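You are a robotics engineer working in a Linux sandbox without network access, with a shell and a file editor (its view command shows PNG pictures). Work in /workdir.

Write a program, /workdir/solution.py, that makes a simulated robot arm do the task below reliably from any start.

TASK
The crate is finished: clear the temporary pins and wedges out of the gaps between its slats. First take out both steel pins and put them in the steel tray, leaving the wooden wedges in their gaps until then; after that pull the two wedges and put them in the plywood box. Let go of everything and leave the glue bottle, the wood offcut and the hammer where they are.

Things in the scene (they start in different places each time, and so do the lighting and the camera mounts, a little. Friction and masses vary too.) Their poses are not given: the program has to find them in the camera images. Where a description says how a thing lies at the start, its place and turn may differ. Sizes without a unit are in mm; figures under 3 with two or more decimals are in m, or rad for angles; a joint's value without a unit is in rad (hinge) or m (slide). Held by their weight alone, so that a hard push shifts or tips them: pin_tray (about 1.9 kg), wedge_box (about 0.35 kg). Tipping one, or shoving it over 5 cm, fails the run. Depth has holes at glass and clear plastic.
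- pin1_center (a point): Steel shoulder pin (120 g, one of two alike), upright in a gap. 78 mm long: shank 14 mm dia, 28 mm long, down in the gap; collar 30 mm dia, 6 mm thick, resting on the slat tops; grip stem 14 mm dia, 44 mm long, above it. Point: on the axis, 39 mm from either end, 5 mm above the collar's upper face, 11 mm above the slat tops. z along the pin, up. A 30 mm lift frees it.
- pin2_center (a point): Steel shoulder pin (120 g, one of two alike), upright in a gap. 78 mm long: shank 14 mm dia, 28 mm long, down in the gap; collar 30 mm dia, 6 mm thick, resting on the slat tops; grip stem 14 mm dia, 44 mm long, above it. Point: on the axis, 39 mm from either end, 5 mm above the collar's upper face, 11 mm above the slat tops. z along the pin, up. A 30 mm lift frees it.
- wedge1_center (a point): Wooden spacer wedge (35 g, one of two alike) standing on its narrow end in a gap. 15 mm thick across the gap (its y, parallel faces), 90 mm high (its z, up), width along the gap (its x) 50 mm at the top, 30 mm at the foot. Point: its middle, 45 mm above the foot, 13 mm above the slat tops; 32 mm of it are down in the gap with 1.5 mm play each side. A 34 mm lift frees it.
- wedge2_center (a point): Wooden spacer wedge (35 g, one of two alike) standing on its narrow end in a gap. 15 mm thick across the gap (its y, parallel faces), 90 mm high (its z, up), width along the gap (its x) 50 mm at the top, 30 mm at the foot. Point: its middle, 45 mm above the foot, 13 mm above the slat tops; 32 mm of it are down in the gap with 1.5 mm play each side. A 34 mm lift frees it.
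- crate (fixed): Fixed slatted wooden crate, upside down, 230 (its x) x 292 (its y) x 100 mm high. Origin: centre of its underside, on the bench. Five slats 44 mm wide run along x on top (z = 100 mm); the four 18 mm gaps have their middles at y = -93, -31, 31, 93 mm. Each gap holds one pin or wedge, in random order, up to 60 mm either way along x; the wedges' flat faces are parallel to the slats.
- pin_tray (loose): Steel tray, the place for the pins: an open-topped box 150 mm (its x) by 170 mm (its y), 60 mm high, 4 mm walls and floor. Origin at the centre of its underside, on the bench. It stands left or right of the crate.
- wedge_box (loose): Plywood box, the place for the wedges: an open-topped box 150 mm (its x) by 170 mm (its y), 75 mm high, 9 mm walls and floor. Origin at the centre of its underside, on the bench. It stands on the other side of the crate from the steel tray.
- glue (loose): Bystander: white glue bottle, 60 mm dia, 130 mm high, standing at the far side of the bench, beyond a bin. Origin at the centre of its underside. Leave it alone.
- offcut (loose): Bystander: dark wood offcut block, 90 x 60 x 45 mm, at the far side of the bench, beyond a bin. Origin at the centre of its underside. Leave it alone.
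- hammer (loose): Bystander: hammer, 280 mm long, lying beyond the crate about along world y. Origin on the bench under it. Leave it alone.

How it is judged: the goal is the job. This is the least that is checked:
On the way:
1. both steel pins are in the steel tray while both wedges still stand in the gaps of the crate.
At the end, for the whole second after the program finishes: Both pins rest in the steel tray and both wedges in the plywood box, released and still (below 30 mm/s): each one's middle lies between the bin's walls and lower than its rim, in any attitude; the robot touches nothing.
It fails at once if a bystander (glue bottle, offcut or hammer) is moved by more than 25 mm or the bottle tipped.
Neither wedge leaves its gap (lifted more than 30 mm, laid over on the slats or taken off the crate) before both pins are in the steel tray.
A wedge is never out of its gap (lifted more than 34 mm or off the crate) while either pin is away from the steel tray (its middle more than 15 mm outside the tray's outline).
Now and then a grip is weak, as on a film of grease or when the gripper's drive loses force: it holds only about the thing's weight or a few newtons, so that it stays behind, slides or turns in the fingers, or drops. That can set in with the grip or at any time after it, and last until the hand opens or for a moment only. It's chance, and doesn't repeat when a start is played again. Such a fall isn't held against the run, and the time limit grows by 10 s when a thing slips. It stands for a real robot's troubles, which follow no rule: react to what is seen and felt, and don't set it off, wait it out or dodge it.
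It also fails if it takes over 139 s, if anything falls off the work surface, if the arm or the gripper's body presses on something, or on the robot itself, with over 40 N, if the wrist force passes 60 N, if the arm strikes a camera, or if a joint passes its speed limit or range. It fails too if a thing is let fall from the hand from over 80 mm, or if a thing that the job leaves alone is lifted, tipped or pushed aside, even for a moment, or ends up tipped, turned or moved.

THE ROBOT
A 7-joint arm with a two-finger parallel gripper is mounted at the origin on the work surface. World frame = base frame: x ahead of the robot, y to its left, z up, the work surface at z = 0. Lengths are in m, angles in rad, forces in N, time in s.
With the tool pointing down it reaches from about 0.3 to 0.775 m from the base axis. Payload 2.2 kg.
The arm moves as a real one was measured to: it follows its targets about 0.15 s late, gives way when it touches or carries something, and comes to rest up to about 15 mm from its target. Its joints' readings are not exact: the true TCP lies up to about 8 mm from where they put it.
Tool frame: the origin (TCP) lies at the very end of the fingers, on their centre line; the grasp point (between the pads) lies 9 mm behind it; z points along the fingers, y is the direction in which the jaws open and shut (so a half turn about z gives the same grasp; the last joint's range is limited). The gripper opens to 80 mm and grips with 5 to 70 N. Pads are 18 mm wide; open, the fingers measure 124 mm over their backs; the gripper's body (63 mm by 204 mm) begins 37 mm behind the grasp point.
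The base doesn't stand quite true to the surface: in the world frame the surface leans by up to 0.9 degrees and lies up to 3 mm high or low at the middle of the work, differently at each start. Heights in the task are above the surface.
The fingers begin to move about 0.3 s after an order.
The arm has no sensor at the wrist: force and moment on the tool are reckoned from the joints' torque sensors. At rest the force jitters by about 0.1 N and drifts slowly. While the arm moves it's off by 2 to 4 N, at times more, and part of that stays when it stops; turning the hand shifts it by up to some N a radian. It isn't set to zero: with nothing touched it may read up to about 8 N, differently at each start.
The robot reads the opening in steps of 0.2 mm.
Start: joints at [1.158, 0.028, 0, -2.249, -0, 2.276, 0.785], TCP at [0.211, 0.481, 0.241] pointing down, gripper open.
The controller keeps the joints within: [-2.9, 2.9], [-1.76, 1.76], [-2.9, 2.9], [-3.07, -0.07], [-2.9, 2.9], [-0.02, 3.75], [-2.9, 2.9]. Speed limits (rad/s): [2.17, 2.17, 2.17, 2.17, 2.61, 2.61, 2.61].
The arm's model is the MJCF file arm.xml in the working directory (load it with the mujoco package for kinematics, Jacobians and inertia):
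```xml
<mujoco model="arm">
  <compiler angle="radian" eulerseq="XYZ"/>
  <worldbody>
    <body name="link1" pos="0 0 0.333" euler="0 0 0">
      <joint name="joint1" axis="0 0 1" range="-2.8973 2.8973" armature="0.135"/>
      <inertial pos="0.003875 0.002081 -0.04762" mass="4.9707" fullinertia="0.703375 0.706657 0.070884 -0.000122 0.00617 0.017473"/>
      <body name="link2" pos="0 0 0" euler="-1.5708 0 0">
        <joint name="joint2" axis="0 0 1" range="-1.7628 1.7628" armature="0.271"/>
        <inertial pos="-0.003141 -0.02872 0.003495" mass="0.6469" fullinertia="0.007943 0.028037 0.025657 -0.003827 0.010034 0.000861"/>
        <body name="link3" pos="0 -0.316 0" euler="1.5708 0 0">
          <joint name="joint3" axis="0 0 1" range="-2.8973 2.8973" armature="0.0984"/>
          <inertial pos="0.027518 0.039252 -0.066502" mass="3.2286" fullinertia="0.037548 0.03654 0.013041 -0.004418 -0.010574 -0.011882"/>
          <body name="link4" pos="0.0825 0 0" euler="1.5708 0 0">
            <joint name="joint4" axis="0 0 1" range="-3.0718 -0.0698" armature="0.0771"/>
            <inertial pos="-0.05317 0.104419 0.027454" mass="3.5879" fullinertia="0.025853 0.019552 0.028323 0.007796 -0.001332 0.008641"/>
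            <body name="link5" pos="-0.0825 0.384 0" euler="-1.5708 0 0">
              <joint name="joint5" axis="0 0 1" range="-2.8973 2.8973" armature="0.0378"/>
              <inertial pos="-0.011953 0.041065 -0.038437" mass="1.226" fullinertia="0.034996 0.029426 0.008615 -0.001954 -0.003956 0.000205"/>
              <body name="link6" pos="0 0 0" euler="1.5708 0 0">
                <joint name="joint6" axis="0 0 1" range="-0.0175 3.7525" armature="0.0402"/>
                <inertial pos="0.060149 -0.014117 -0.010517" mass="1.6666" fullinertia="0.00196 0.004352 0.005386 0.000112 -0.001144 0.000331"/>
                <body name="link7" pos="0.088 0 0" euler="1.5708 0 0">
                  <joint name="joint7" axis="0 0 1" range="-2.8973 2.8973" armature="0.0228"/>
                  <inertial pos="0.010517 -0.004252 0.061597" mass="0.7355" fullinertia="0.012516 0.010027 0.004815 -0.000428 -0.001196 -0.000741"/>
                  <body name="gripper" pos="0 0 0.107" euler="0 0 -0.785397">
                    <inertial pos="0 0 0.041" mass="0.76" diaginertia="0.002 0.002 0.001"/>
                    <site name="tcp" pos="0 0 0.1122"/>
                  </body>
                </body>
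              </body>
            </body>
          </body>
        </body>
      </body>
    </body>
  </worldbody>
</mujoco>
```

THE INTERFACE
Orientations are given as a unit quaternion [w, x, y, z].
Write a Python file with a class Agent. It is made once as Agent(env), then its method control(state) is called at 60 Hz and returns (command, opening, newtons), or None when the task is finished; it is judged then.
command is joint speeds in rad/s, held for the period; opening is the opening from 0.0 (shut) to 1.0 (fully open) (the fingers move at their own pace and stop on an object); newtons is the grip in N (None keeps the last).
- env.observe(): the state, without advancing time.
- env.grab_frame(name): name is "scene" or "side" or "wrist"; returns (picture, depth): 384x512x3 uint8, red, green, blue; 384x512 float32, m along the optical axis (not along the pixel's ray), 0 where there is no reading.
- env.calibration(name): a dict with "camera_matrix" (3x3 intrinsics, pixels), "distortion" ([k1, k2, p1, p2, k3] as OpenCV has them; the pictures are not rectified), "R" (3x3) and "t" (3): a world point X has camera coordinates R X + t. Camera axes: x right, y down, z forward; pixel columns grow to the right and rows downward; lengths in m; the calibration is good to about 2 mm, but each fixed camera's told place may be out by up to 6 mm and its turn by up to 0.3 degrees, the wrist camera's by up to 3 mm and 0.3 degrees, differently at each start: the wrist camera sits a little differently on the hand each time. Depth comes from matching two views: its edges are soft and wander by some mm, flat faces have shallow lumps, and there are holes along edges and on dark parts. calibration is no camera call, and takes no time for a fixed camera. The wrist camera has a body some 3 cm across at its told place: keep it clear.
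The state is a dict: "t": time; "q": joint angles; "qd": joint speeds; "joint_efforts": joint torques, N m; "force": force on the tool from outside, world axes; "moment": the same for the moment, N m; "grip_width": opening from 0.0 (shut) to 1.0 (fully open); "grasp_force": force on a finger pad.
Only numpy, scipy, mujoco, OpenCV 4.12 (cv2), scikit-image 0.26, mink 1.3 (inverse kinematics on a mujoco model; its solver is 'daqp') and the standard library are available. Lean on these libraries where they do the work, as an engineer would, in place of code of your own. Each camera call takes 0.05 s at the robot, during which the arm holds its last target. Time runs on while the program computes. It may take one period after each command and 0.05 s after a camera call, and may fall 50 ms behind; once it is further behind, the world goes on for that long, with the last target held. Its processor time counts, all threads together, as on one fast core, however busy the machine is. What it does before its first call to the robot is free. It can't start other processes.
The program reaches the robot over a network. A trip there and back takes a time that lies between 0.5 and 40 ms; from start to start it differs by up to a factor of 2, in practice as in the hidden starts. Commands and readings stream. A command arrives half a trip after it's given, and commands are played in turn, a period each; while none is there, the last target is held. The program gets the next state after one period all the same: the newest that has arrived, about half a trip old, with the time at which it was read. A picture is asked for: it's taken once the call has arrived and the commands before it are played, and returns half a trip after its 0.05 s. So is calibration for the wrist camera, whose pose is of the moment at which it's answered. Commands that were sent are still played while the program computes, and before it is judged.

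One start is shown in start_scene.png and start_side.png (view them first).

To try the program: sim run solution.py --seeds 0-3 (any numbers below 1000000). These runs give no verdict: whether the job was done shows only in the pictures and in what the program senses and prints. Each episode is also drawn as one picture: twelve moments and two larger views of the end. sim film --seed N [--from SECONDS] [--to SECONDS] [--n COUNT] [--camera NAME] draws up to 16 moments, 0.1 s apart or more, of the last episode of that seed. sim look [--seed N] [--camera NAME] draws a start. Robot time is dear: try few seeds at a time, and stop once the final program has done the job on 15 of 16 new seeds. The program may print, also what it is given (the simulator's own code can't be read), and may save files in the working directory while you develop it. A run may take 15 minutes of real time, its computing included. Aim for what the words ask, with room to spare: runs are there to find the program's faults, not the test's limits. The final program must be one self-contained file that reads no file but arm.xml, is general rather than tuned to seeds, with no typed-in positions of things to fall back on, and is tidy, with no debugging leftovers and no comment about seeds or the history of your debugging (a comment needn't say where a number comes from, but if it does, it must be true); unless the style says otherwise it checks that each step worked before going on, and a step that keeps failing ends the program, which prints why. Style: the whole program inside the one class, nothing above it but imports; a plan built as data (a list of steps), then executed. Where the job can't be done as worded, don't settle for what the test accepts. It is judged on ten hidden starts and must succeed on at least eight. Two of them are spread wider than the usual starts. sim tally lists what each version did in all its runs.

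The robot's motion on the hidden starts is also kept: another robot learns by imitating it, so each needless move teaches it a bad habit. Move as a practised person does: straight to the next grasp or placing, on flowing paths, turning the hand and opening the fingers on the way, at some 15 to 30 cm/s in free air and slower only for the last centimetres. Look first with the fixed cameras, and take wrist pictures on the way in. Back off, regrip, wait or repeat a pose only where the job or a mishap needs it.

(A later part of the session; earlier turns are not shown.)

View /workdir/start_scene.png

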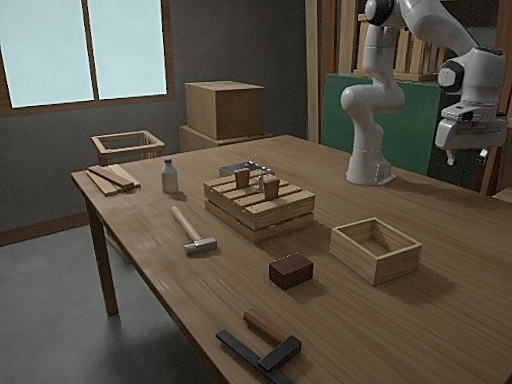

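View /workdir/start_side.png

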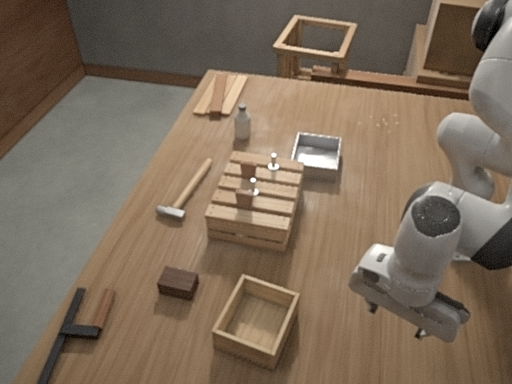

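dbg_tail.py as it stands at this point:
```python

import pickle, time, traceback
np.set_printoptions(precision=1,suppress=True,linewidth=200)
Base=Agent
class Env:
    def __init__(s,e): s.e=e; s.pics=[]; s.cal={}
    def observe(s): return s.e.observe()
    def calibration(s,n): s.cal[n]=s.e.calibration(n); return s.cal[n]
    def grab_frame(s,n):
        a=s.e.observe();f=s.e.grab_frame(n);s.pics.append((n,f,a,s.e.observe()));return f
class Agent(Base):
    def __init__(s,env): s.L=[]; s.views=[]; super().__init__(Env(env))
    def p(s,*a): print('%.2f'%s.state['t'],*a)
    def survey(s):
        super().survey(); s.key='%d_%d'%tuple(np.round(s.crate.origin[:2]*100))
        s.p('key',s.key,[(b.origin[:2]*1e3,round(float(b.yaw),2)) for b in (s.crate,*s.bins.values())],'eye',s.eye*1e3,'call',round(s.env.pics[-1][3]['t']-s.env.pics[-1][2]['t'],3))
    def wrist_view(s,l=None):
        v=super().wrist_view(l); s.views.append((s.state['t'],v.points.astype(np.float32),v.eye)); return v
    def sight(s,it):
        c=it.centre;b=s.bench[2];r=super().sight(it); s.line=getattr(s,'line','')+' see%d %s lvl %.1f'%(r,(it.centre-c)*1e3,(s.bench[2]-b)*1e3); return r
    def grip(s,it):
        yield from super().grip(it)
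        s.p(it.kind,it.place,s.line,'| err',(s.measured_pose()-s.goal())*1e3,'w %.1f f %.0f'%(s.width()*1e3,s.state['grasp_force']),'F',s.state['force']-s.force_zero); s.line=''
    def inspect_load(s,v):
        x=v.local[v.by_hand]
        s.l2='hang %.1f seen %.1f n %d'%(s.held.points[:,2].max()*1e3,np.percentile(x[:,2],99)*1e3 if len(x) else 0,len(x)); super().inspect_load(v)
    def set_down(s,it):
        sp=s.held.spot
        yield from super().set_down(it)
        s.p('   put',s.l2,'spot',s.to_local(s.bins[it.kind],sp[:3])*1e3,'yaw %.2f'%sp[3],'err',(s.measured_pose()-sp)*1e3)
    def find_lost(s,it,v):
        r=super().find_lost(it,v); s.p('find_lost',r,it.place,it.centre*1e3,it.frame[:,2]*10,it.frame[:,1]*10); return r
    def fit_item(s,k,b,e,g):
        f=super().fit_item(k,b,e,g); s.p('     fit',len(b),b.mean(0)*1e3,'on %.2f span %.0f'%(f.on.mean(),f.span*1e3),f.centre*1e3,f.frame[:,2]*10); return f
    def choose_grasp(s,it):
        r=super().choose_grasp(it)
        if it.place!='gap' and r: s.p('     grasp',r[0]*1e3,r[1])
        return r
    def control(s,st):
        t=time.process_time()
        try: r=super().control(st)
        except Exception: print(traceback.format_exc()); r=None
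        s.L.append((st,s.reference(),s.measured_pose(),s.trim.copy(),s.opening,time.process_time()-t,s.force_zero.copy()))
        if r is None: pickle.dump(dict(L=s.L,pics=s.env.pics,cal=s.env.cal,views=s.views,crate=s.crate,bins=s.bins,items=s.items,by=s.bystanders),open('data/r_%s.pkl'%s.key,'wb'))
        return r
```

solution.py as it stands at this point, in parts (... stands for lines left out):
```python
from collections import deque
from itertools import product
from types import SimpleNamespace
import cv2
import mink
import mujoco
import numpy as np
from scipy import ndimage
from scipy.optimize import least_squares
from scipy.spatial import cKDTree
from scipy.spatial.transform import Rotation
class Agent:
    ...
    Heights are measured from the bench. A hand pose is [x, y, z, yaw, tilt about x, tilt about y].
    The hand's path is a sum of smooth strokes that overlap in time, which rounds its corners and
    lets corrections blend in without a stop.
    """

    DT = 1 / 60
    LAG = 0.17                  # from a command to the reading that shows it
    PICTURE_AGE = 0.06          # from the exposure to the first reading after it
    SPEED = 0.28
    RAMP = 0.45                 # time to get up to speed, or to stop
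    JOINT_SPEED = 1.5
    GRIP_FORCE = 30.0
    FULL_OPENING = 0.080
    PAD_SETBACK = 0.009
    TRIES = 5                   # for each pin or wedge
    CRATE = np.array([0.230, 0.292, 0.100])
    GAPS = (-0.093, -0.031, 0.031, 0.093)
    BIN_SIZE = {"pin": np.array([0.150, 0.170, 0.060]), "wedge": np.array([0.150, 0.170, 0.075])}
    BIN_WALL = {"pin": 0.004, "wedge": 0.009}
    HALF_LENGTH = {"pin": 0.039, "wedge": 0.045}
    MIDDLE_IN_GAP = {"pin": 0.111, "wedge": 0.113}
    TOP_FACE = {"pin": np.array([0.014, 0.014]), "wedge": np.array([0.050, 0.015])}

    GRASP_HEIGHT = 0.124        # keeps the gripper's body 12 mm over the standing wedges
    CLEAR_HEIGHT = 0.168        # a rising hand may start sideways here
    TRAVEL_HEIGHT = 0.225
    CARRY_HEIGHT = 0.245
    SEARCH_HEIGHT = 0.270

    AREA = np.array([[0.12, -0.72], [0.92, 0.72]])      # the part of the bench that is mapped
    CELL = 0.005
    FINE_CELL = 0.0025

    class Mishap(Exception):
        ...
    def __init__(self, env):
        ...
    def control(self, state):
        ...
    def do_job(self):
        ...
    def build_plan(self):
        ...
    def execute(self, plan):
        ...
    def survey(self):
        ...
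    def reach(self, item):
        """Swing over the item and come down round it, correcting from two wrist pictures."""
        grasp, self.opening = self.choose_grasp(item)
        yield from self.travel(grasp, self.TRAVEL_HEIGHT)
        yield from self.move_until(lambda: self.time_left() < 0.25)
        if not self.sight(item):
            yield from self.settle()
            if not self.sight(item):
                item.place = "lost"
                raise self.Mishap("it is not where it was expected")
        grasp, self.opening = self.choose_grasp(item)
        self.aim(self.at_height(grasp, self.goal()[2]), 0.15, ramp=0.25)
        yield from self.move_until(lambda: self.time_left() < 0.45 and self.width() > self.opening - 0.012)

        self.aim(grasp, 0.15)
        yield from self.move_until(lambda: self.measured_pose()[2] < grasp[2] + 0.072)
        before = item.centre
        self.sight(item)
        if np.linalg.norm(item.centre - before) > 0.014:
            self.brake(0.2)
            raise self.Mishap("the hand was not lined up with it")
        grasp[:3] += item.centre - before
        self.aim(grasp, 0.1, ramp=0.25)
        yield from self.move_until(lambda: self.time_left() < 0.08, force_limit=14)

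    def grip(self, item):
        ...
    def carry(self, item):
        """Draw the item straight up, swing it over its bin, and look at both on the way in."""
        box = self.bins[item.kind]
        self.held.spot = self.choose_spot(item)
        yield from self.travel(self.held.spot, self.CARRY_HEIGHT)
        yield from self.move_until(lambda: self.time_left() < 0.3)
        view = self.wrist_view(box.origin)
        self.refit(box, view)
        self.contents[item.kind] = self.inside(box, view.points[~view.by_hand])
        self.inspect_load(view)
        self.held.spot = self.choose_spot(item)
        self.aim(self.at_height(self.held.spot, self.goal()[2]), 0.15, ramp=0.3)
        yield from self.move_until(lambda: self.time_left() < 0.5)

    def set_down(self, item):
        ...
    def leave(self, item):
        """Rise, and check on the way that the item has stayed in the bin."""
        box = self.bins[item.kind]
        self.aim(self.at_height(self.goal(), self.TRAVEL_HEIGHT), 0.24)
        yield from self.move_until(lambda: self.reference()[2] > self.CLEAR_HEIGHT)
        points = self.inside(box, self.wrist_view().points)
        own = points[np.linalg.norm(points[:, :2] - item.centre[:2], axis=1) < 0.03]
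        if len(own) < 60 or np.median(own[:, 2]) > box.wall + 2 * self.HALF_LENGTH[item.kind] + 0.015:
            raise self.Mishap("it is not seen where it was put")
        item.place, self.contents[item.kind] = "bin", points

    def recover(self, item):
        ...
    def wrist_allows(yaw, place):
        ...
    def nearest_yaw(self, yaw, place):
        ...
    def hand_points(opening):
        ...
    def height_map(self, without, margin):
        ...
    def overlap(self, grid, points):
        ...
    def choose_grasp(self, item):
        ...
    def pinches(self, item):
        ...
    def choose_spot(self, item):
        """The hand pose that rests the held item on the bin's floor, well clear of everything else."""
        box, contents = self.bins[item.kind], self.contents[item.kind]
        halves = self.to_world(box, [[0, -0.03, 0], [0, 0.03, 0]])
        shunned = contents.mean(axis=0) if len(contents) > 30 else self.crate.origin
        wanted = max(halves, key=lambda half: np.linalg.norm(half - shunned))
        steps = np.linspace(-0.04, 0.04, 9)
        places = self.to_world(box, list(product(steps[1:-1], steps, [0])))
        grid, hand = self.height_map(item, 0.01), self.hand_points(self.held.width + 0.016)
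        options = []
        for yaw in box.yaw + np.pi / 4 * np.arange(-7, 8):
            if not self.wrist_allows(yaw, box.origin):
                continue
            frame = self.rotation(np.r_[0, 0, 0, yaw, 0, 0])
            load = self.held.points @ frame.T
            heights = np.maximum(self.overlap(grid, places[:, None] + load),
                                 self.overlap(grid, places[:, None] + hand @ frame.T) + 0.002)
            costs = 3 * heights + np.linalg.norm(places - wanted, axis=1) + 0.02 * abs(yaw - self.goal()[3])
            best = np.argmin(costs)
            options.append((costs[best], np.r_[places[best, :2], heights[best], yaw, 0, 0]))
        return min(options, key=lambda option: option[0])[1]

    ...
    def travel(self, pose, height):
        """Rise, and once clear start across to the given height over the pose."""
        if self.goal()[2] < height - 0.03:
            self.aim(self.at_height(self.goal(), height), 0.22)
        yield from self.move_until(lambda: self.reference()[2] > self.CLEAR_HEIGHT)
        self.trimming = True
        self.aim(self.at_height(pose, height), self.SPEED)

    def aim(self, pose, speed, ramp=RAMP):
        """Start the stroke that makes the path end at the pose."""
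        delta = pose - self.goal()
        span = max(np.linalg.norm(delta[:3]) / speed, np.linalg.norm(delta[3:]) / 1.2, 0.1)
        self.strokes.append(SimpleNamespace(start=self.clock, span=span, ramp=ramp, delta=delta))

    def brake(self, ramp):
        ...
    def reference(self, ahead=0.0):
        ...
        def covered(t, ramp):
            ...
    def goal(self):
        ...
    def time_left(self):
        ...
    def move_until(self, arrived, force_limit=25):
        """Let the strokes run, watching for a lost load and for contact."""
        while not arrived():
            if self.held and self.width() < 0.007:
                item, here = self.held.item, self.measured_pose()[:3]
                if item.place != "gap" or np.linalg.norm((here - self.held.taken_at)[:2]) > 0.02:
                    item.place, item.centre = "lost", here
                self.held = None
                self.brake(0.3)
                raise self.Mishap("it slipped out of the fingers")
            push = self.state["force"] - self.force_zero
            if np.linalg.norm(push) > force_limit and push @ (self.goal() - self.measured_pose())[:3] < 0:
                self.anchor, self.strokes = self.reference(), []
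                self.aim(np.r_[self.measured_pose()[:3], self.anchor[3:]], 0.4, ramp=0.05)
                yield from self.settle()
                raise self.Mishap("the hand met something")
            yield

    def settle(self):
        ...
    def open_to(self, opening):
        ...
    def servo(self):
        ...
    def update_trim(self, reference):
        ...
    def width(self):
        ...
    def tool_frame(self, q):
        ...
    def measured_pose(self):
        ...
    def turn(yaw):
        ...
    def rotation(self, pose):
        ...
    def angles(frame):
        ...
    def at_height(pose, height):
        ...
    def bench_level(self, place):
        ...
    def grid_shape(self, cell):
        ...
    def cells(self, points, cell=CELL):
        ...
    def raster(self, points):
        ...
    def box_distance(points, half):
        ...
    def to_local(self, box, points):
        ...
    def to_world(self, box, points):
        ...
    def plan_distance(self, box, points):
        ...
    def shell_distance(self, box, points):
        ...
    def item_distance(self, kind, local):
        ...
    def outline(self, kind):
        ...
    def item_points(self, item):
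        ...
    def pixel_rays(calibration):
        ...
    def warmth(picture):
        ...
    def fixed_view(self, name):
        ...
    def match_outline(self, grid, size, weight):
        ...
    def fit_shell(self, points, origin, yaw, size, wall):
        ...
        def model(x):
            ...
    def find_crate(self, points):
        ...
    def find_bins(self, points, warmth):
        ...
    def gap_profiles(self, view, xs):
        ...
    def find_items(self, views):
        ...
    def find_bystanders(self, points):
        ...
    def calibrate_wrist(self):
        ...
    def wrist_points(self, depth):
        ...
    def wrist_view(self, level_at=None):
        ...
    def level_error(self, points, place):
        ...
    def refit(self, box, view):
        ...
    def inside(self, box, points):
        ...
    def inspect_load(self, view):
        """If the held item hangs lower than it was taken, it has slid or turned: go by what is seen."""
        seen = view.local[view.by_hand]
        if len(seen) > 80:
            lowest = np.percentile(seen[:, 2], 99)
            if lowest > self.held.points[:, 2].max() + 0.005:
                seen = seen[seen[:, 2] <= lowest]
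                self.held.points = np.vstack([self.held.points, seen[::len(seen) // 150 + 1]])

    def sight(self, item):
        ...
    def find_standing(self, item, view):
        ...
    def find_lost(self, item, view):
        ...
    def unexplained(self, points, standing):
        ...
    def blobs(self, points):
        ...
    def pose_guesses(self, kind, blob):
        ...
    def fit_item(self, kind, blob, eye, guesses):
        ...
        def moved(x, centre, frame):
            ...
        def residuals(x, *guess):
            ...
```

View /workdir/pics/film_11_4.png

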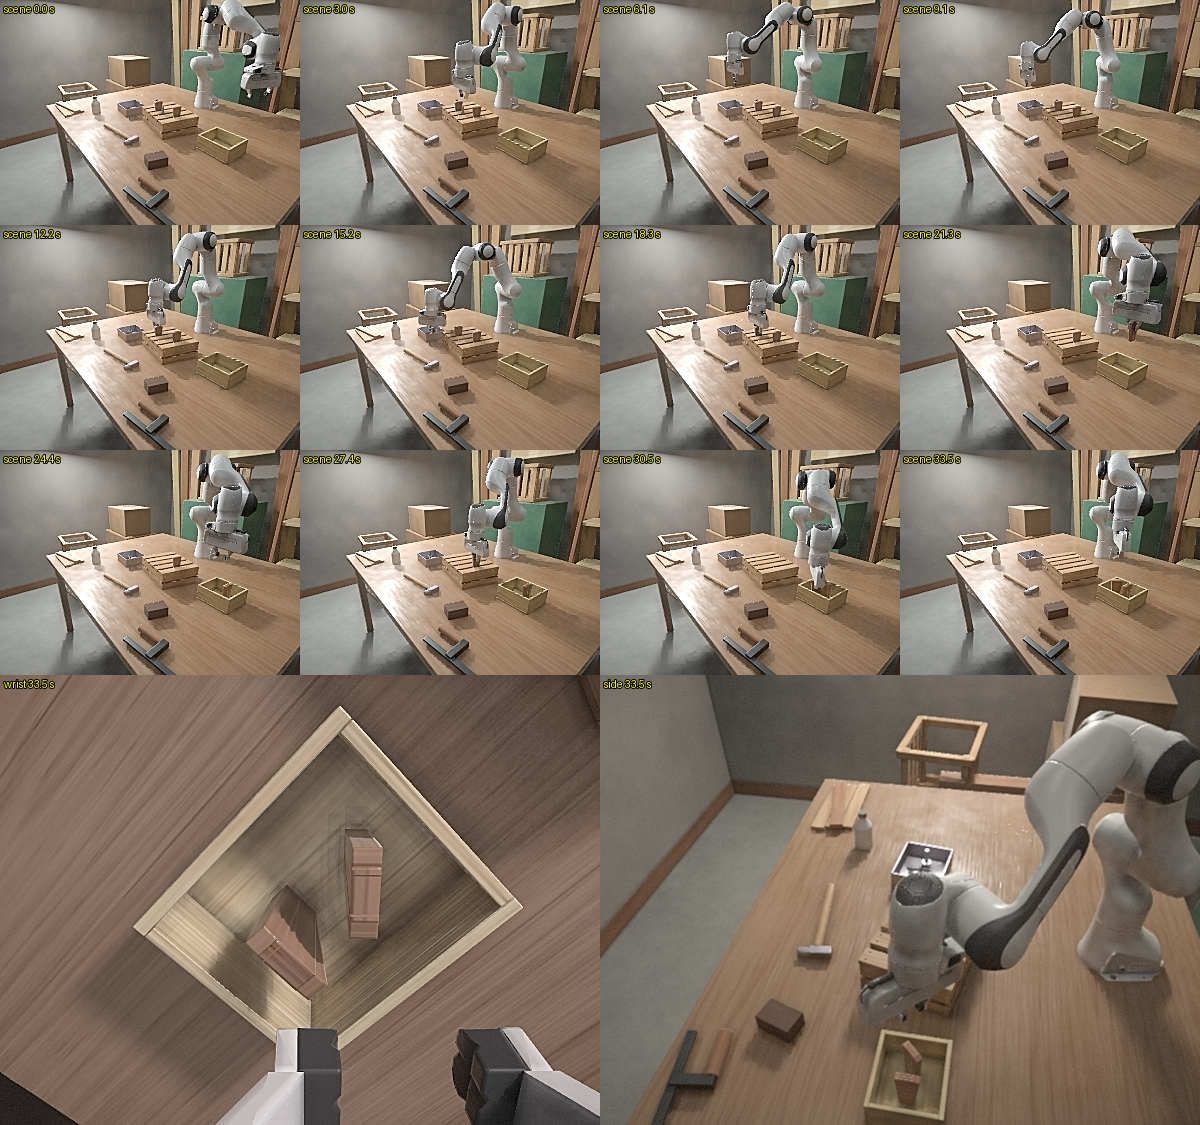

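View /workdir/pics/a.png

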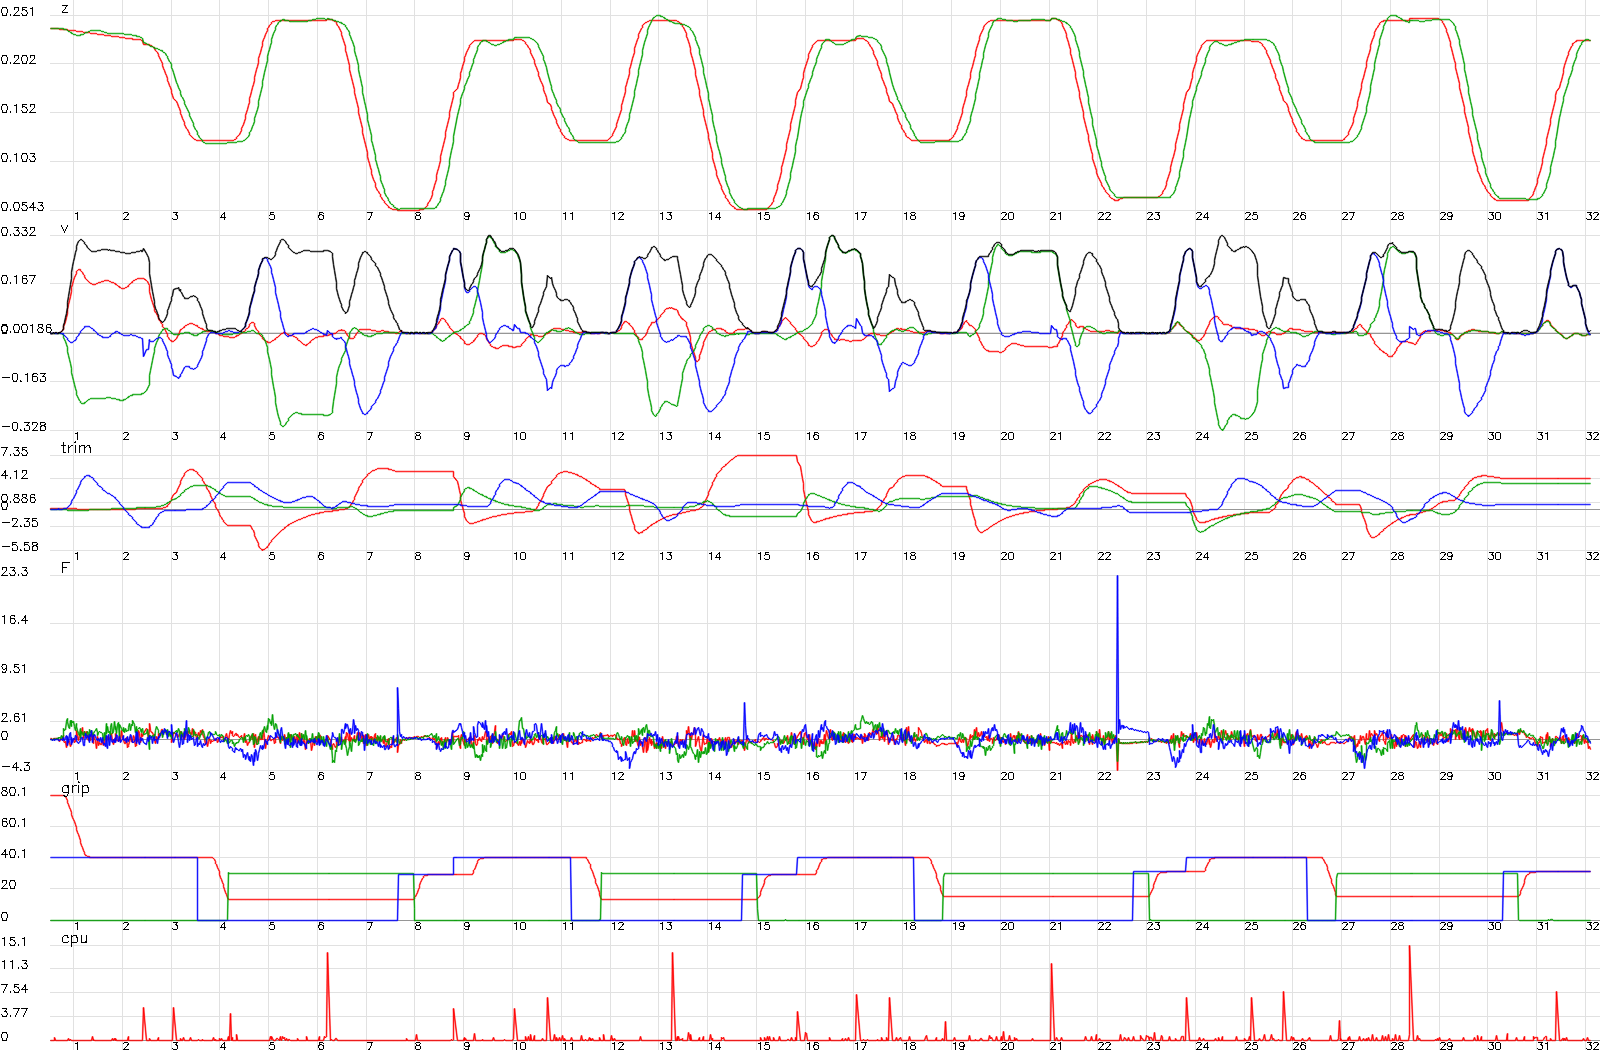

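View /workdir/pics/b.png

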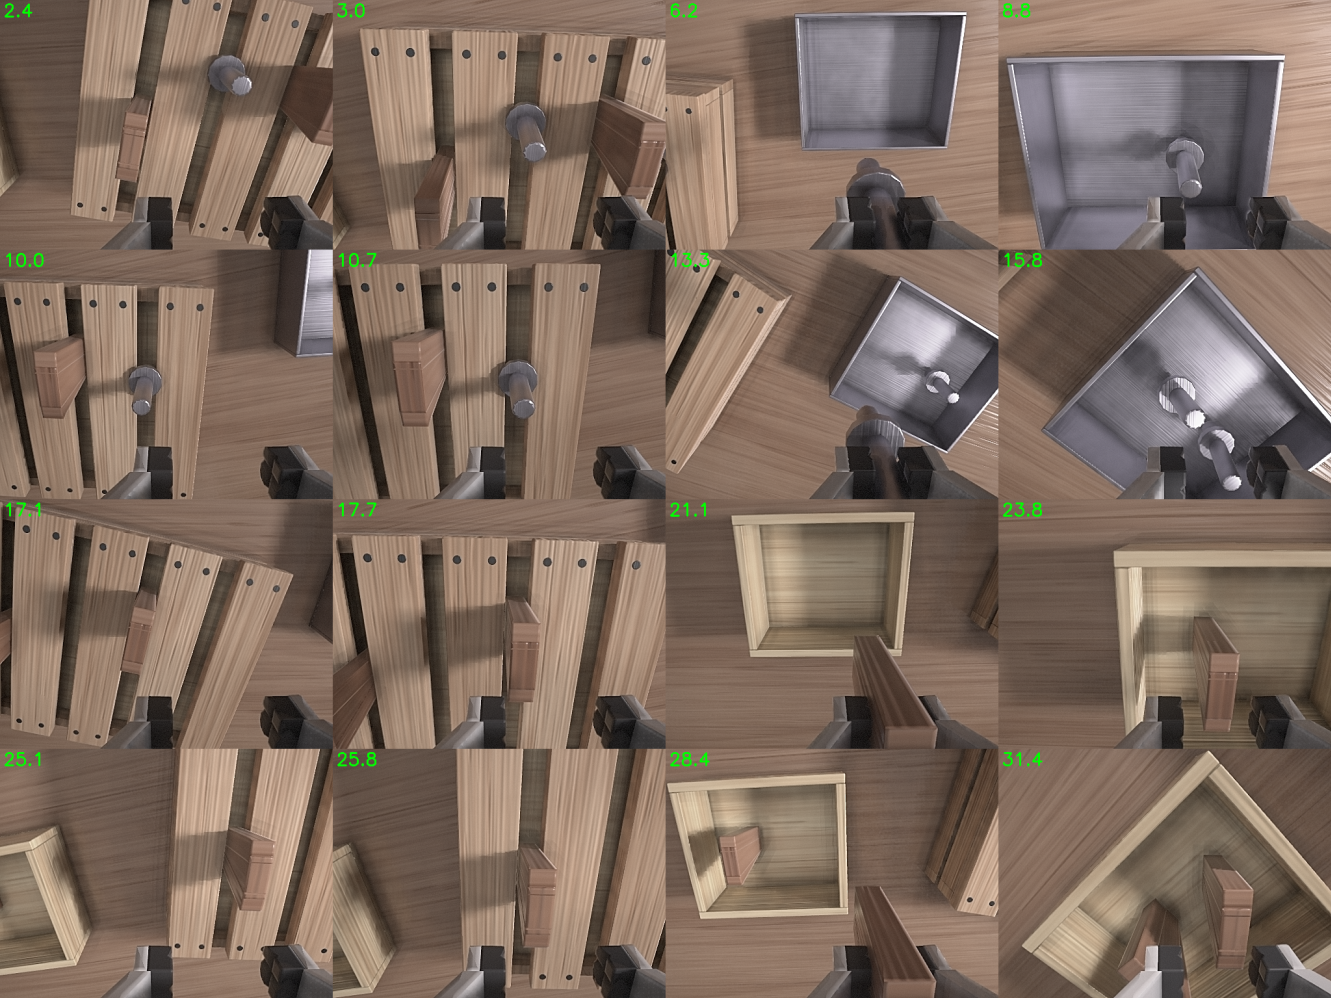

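```bash
cd /workdir; cat > ed.py <<'E'
def edit(*pairs,f='solution.py'):
    s=open(f).read()
    for a,b in pairs:
        assert s.count(a)==1,(s.count(a),a)
        s=s.replace(a,b)
    open(f,'w').write(s)
E
python - <<'E'
from ed import edit
edit(("PICTURE_AGE = 0.06","PICTURE_AGE = 0.05"),("SPEED = 0.28","SPEED = 0.27"),
("    TRAVEL_HEIGHT = 0.225\n","    HOVER_HEIGHT = 0.200        # the hand goes no lower until the wrist camera has seen its goal\n    TRAVEL_HEIGHT = 0.235\n"),
("""self.TRAVEL_HEIGHT)
        yield from self.move_until(lambda: self.time_left() < 0.25)
""","""self.TRAVEL_HEIGHT)
        yield from self.swoop(0.15)
"""),
("""        yield from self.move_until(lambda: self.time_left() < 0.3)
        view""","""        yield from self.swoop(0.2)
        view"""),
('''    def aim(self''','''    def swoop(self, speed):
        """Curve down to hover height at the end of a crossing; returns as the goal comes into view."""
        arrival = self.clock + self.time_left()
        yield from self.move_until(lambda: self.clock > arrival - 0.55)
        self.aim(self.at_height(self.goal(), self.HOVER_HEIGHT), speed)
        yield from self.move_until(lambda: self.clock > arrival - 0.27)

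    def aim(self'''),
("""ramp=0.05)
                yield from self.settle()
""","ramp=0.05)\n"),
("[[0, -0.03, 0], [0, 0.03, 0]]","[[0, -0.033, 0], [0, 0.033, 0]]"),("np.linspace(-0.04, 0.04, 9)","np.linspace(-0.044, 0.044, 9)"),
("self.height_map(item, 0.01), self.hand_points","self.height_map(item, 0.0075), self.hand_points"),("0.02 * abs(yaw","0.04 * abs(yaw"),
("grasp[2] + 0.072","grasp[2] + 0.066"),
("""            lowest = np.percentile(seen[:, 2], 99)
            if lowest > self.held.points[:, 2].max() + 0.005:
                seen = seen[seen[:, 2] <= lowest]
                self.held.points = np.vstack([self.held.points, seen[::len(seen) // 150 + 1]])
""","""            seen = seen[np.argsort(-seen[:, 2])[3::len(seen) // 100 + 1]]
            if seen[0, 2] > self.held.points[:, 2].max() + 0.001:
                rounded_off = [0, 0, 0.005]             # soft depth edges hide the very end
                self.held.points = np.vstack([self.held.points, seen + rounded_off])
"""))
edit(("np.percentile(x[:,2],99)*1e3 if len(x) else","np.sort(x[:,2])[-4]*1e3 if len(x)>4 else"),f='dbg_tail.py')
E
cat solution.py dbg_tail.py > dbg.py; sim run dbg.py --seeds 0-3
```

```text
seed 0: ran (33.21 s, 0.35 s of it while the program computed)
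  peaks (forces smoothed over 0.04 s; joint_speed as a share of its limit): {'wrist_N': 2.57, 'joint_speed': 0.35}
  printed:
    0.00 key 64_-13 [(array([ 643.5, -129.7]), -0.26), (array([ 389.6, -342.6]), 0.11), (array([442.1, 262. ]), -0.19)] eye [ 79.1 -24.8 -92.3] call 0.058
    5.19 pin gap  see1 [ 5.6 -6.4  0. ] lvl 2.9 see1 [ 0.3 -0.8  0. ] lvl 0.5 | err [ 3.1 -0.4 -1.  -2.9  2.2 -5.6] w 13.1 f 30 F [-0.2 -1.8 -0.1]
    8.72    put hang 51.0 seen 41.8 n 770 spot [ -0. -33.  55.] yaw 0.09 err [ 2.5 -3.3  0.5  3.9 -6.1 -0.8]
    12.26 pin gap  see1 [ 3.6 -6.9  0. ] lvl 0.5 see1 [1.  1.1 0. ] lvl 0.5 | err [ 2.9 -1.  -1.6 -1.6 -2.6 -2.9] w 13.1 f 30 F [-0.2  0.2 -1.1]
    15.37    put hang 50.4 seen 41.0 n 784 spot [-0.  33.  54.4] yaw 0.09 err [ 3.6 -3.1 -0.1  0.7 -1.6 -2.7]
    19.13 wedge gap  see1 [ 9.2 -8.   0. ] lvl 1.0 see1 [1.4 0.4 0. ] lvl 0.5 | err [ 3.3 -0.4 -1.5 -1.5 -1.5 -4. ] w 14.9 f 30 F [ 0.8 -0.2 -0.6]
    23.00    put hang 54.6 seen 47.0 n 472 spot [ 0.  33.  63.6] yaw -0.20 err [ 1.9  1.8  1.  -6.3  6.1 -2.7]
    26.93 wedge gap  see1 [11.5 -9.1  0. ] lvl 2.3 see1 [-0.8  1.4  0. ] lvl 0.8 | err [ 3.3 -0.2 -1.4  8.6  1.9 -4.3] w 14.9 f 30 F [-0.2 -0.3 -0.7]
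    30.51    put hang 54.7 seen 48.4 n 480 spot [ -0.  -33.   63.7] yaw -0.20 err [ 2.9  1.8  0.3 -5.3  1.6 -1.2]
    Done: both pins are in the steel tray and both wedges in the plywood box.
seed 1: ran (34.77 s, 0.42 s of it while the program computed)
  peaks (forces smoothed over 0.04 s; joint_speed as a share of its limit): {'wrist_N': 3.19, 'joint_speed': 0.33}
  printed:
    0.00 key 59_11 [(array([590.2, 109.7]), 0.25), (array([ 550.7, -446.3]), 0.01), (array([533.1, 434.8]), 0.01)] eye [ 78.7 -21.4 -92.3] call 0.05
    4.37 pin gap  see1 [-5.9 -3.1  0. ] lvl 9.5 see1 [ 0.2 -0.7  0. ] lvl -0.1 | err [ 2.7  0.6 -1.5  4.3  3.5 -6.3] w 13.1 f 30 F [-1.4  0.2 -1.9]
    8.75    put hang 50.5 seen 40.6 n 770 spot [  0.  -33.   54.5] yaw -0.05 err [ 1.2 -0.1  0.1 -6.5 -0.3 -9.3]
    13.31 pin gap  see1 [ 9.9 -3.   0. ] lvl -1.2 see1 [-0.5  2.6  0. ] lvl 0.9 | err [ 3.6 -0.2  0.4  3.6 -3.8 -7. ] w 13.1 f 30 F [ 0.1 -0.   0.4]
    17.29    put hang 52.4 seen 42.6 n 804 spot [-0.  33.  56.4] yaw -0.04 err [ 0.7 -0.2  0.1  0.5 -2.  -7.1]
    21.95 wedge gap  see1 [ 5.  -2.8  0. ] lvl -2.3 see1 [0.3 2.4 0. ] lvl 0.6 | err [ 4.   0.8 -0.3  2.9 -1.5 -5.5] w 14.9 f 30 F [-0.5 -0.2 -0.5]
    25.47    put hang 55.7 seen 49.9 n 467 spot [-0.  33.  64.7] yaw 0.01 err [ 1.5  2.4  0.7 -2.8  8.1 -0.4]
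    28.98 wedge gap  see1 [ 6.1 -0.4  0. ] lvl 0.3 see1 [-1.  -0.4  0. ] lvl -0.5 | err [ 1.2  0.6 -1.   4.3  4.3 -4.4] w 14.9 f 30 F [ 0.4  0.3 -1.2]
    32.02    put hang 55.1 seen 47.8 n 416 spot [ -0.  -33.   64.1] yaw 0.01 err [ 0.   0.2  1.2 -1.6  4.7 -5.9]
    Done: both pins are in the steel tray and both wedges in the plywood box.
seed 2: ran (34.71 s, 0.4 s of it while the program computed)
  peaks (forces smoothed over 0.04 s; joint_speed as a share of its limit): {'wrist_N': 3.33, 'joint_speed': 0.31}
  printed:
    0.00 key 64_6 [(array([640.8,  58.7]), -0.24), (array([ 427.9, -420.1]), -0.15), (array([599.3, 383.2]), -0.14)] eye [ 79.5 -23.6 -92.2] call 0.05
    4.42 pin gap  see1 [-3.2 -5.6  0. ] lvl 12.0 see1 [-0.  -1.1  0. ] lvl -0.4 | err [ 3.2  0.9 -1.3 -3.5  4.8 -6.5] w 13.1 f 30 F [ 1.2  0.2 -0.3]
    8.89    put hang 50.8 seen 41.3 n 815 spot [ -0.  -33.   54.8] yaw -0.18 err [ 1.3 -1.6  1.1  9.1 -5.6 -8.6]
    13.27 pin gap  see1 [-1.2 -7.3  0. ] lvl -1.6 see1 [-0.7 -0.1  0. ] lvl 0.4 | err [ 2.6 -0.1 -1.6 -8.2 -2.3 -1. ] w 13.1 f 30 F [-0.2  0.3 -0.9]
    17.08    put hang 50.5 seen 40.6 n 805 spot [-0.  33.  54.5] yaw -0.18 err [ 2.5 -2.6  0.7 10.1 -4.  -5.6]
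    21.43 wedge gap  see1 [-1.  -8.7  0. ] lvl -1.5 see1 [0.8 1.  0. ] lvl 0.1 | err [ 3.3  0.2 -1.3 -7.3 -1.1 -6.2] w 14.9 f 30 F [ 0.4  0.4 -0.9]
    25.21    put hang 54.8 seen 48.2 n 496 spot [ 0.  33.  63.8] yaw -0.15 err [ 1.5  1.4  0.5 -0.7  5.8 -2.7]
    28.81 wedge gap  see1 [-0.4 -7.   0. ] lvl 1.2 see1 [0.5 0.  0. ] lvl -0.5 | err [ 1.1  0.8  0.3  4.1  9.2 -8.8] w 14.9 f 30 F [ 0.7 -0.4  0.4]
    31.98    put hang 56.5 seen 49.5 n 466 spot [ -0.  -33.   65.5] yaw -0.15 err [  2.2   0.9   1.7  -4.1   1.4 -10.3]
    Done: both pins are in the steel tray and both wedges in the plywood box.
seed 3: ran (34.53 s, 0.46 s of it while the program computed)
  peaks (forces smoothed over 0.04 s; joint_speed as a share of its limit): {'wrist_N': 2.97, 'joint_speed': 0.3}
  printed:
    0.00 key 44_2 [(array([439.8,  21.9]), 0.06), (array([ 478.4, -336.9]), -0.12), (array([347., 410.]), 0.0)] eye [ 76.3 -23.4 -92.3] call 0.05
    3.94 pin gap  see1 [ 5.3 -2.8  0. ] lvl 3.5 see1 [-0.1 -1.4  0. ] lvl -1.1 | err [ 3.5  0.3 -0.9  1.6 -4.7 -3.5] w 13.1 f 30 F [-0.7  0.1 -0.1]
    8.04    put hang 51.1 seen 42.6 n 816 spot [ -0.  -33.   55.1] yaw -0.13 err [ 1.  -0.7  0.8  0.1 -5.1 -9.6]
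    12.25 pin gap  see1 [ 6.4 -8.3  0. ] lvl -0.4 see1 [0.  2.6 0. ] lvl 0.2 | err [ 1.1  0.4 -1.9 -4.7  0.  -2.9] w 13.1 f 30 F [ 0.1  0.1 -1.2]
    15.92    put hang 50.1 seen 40.5 n 871 spot [ 0.  33.  54.1] yaw -0.13 err [ 1.9 -1.1  1.   1.5 -4.5 -9.9]
    19.43 wedge gap  see1 [ 0.2 -8.8  0. ] lvl -2.1 see1 [0.2 3.  0. ] lvl 0.4 | err [ 2.5 -0.4  0.1 -2.5 -2.7 -5.5] w 14.9 f 30 F [-0.7 -0.3  0.1]
    23.66    put hang 56.2 seen 49.9 n 444 spot [ 0.  33.  65.2] yaw 0.00 err [ 0.6  0.7  0.4 -1.6  4.4 -5.7]
    27.93 wedge gap  see1 [ 1.3 -4.7  0. ] lvl -2.3 see1 [-0.  -0.7  0. ] lvl -0.9 | err [ 1.4 -0.1 -1.7  2.1  0.3 -4.3] w 14.9 f 30 F [-0.1 -1.4 -0.3]
    31.72    put hang 54.4 seen 47.9 n 406 spot [  0.  -33.   63.4] yaw 0.79 err [ 2.3  2.3  0.2  4.7  2.7 -3.1]
    Done: both pins are in the steel tray and both wedges in the plywood box.
seed 0 drawn, picture: /workdir/pics/film_15_0.png
seed 1 drawn, picture: /workdir/pics/film_15_1.png
seed 2 drawn, picture: /workdir/pics/film_15_2.png
seed 3 drawn, picture: /workdir/pics/film_15_3.png
4 run
```

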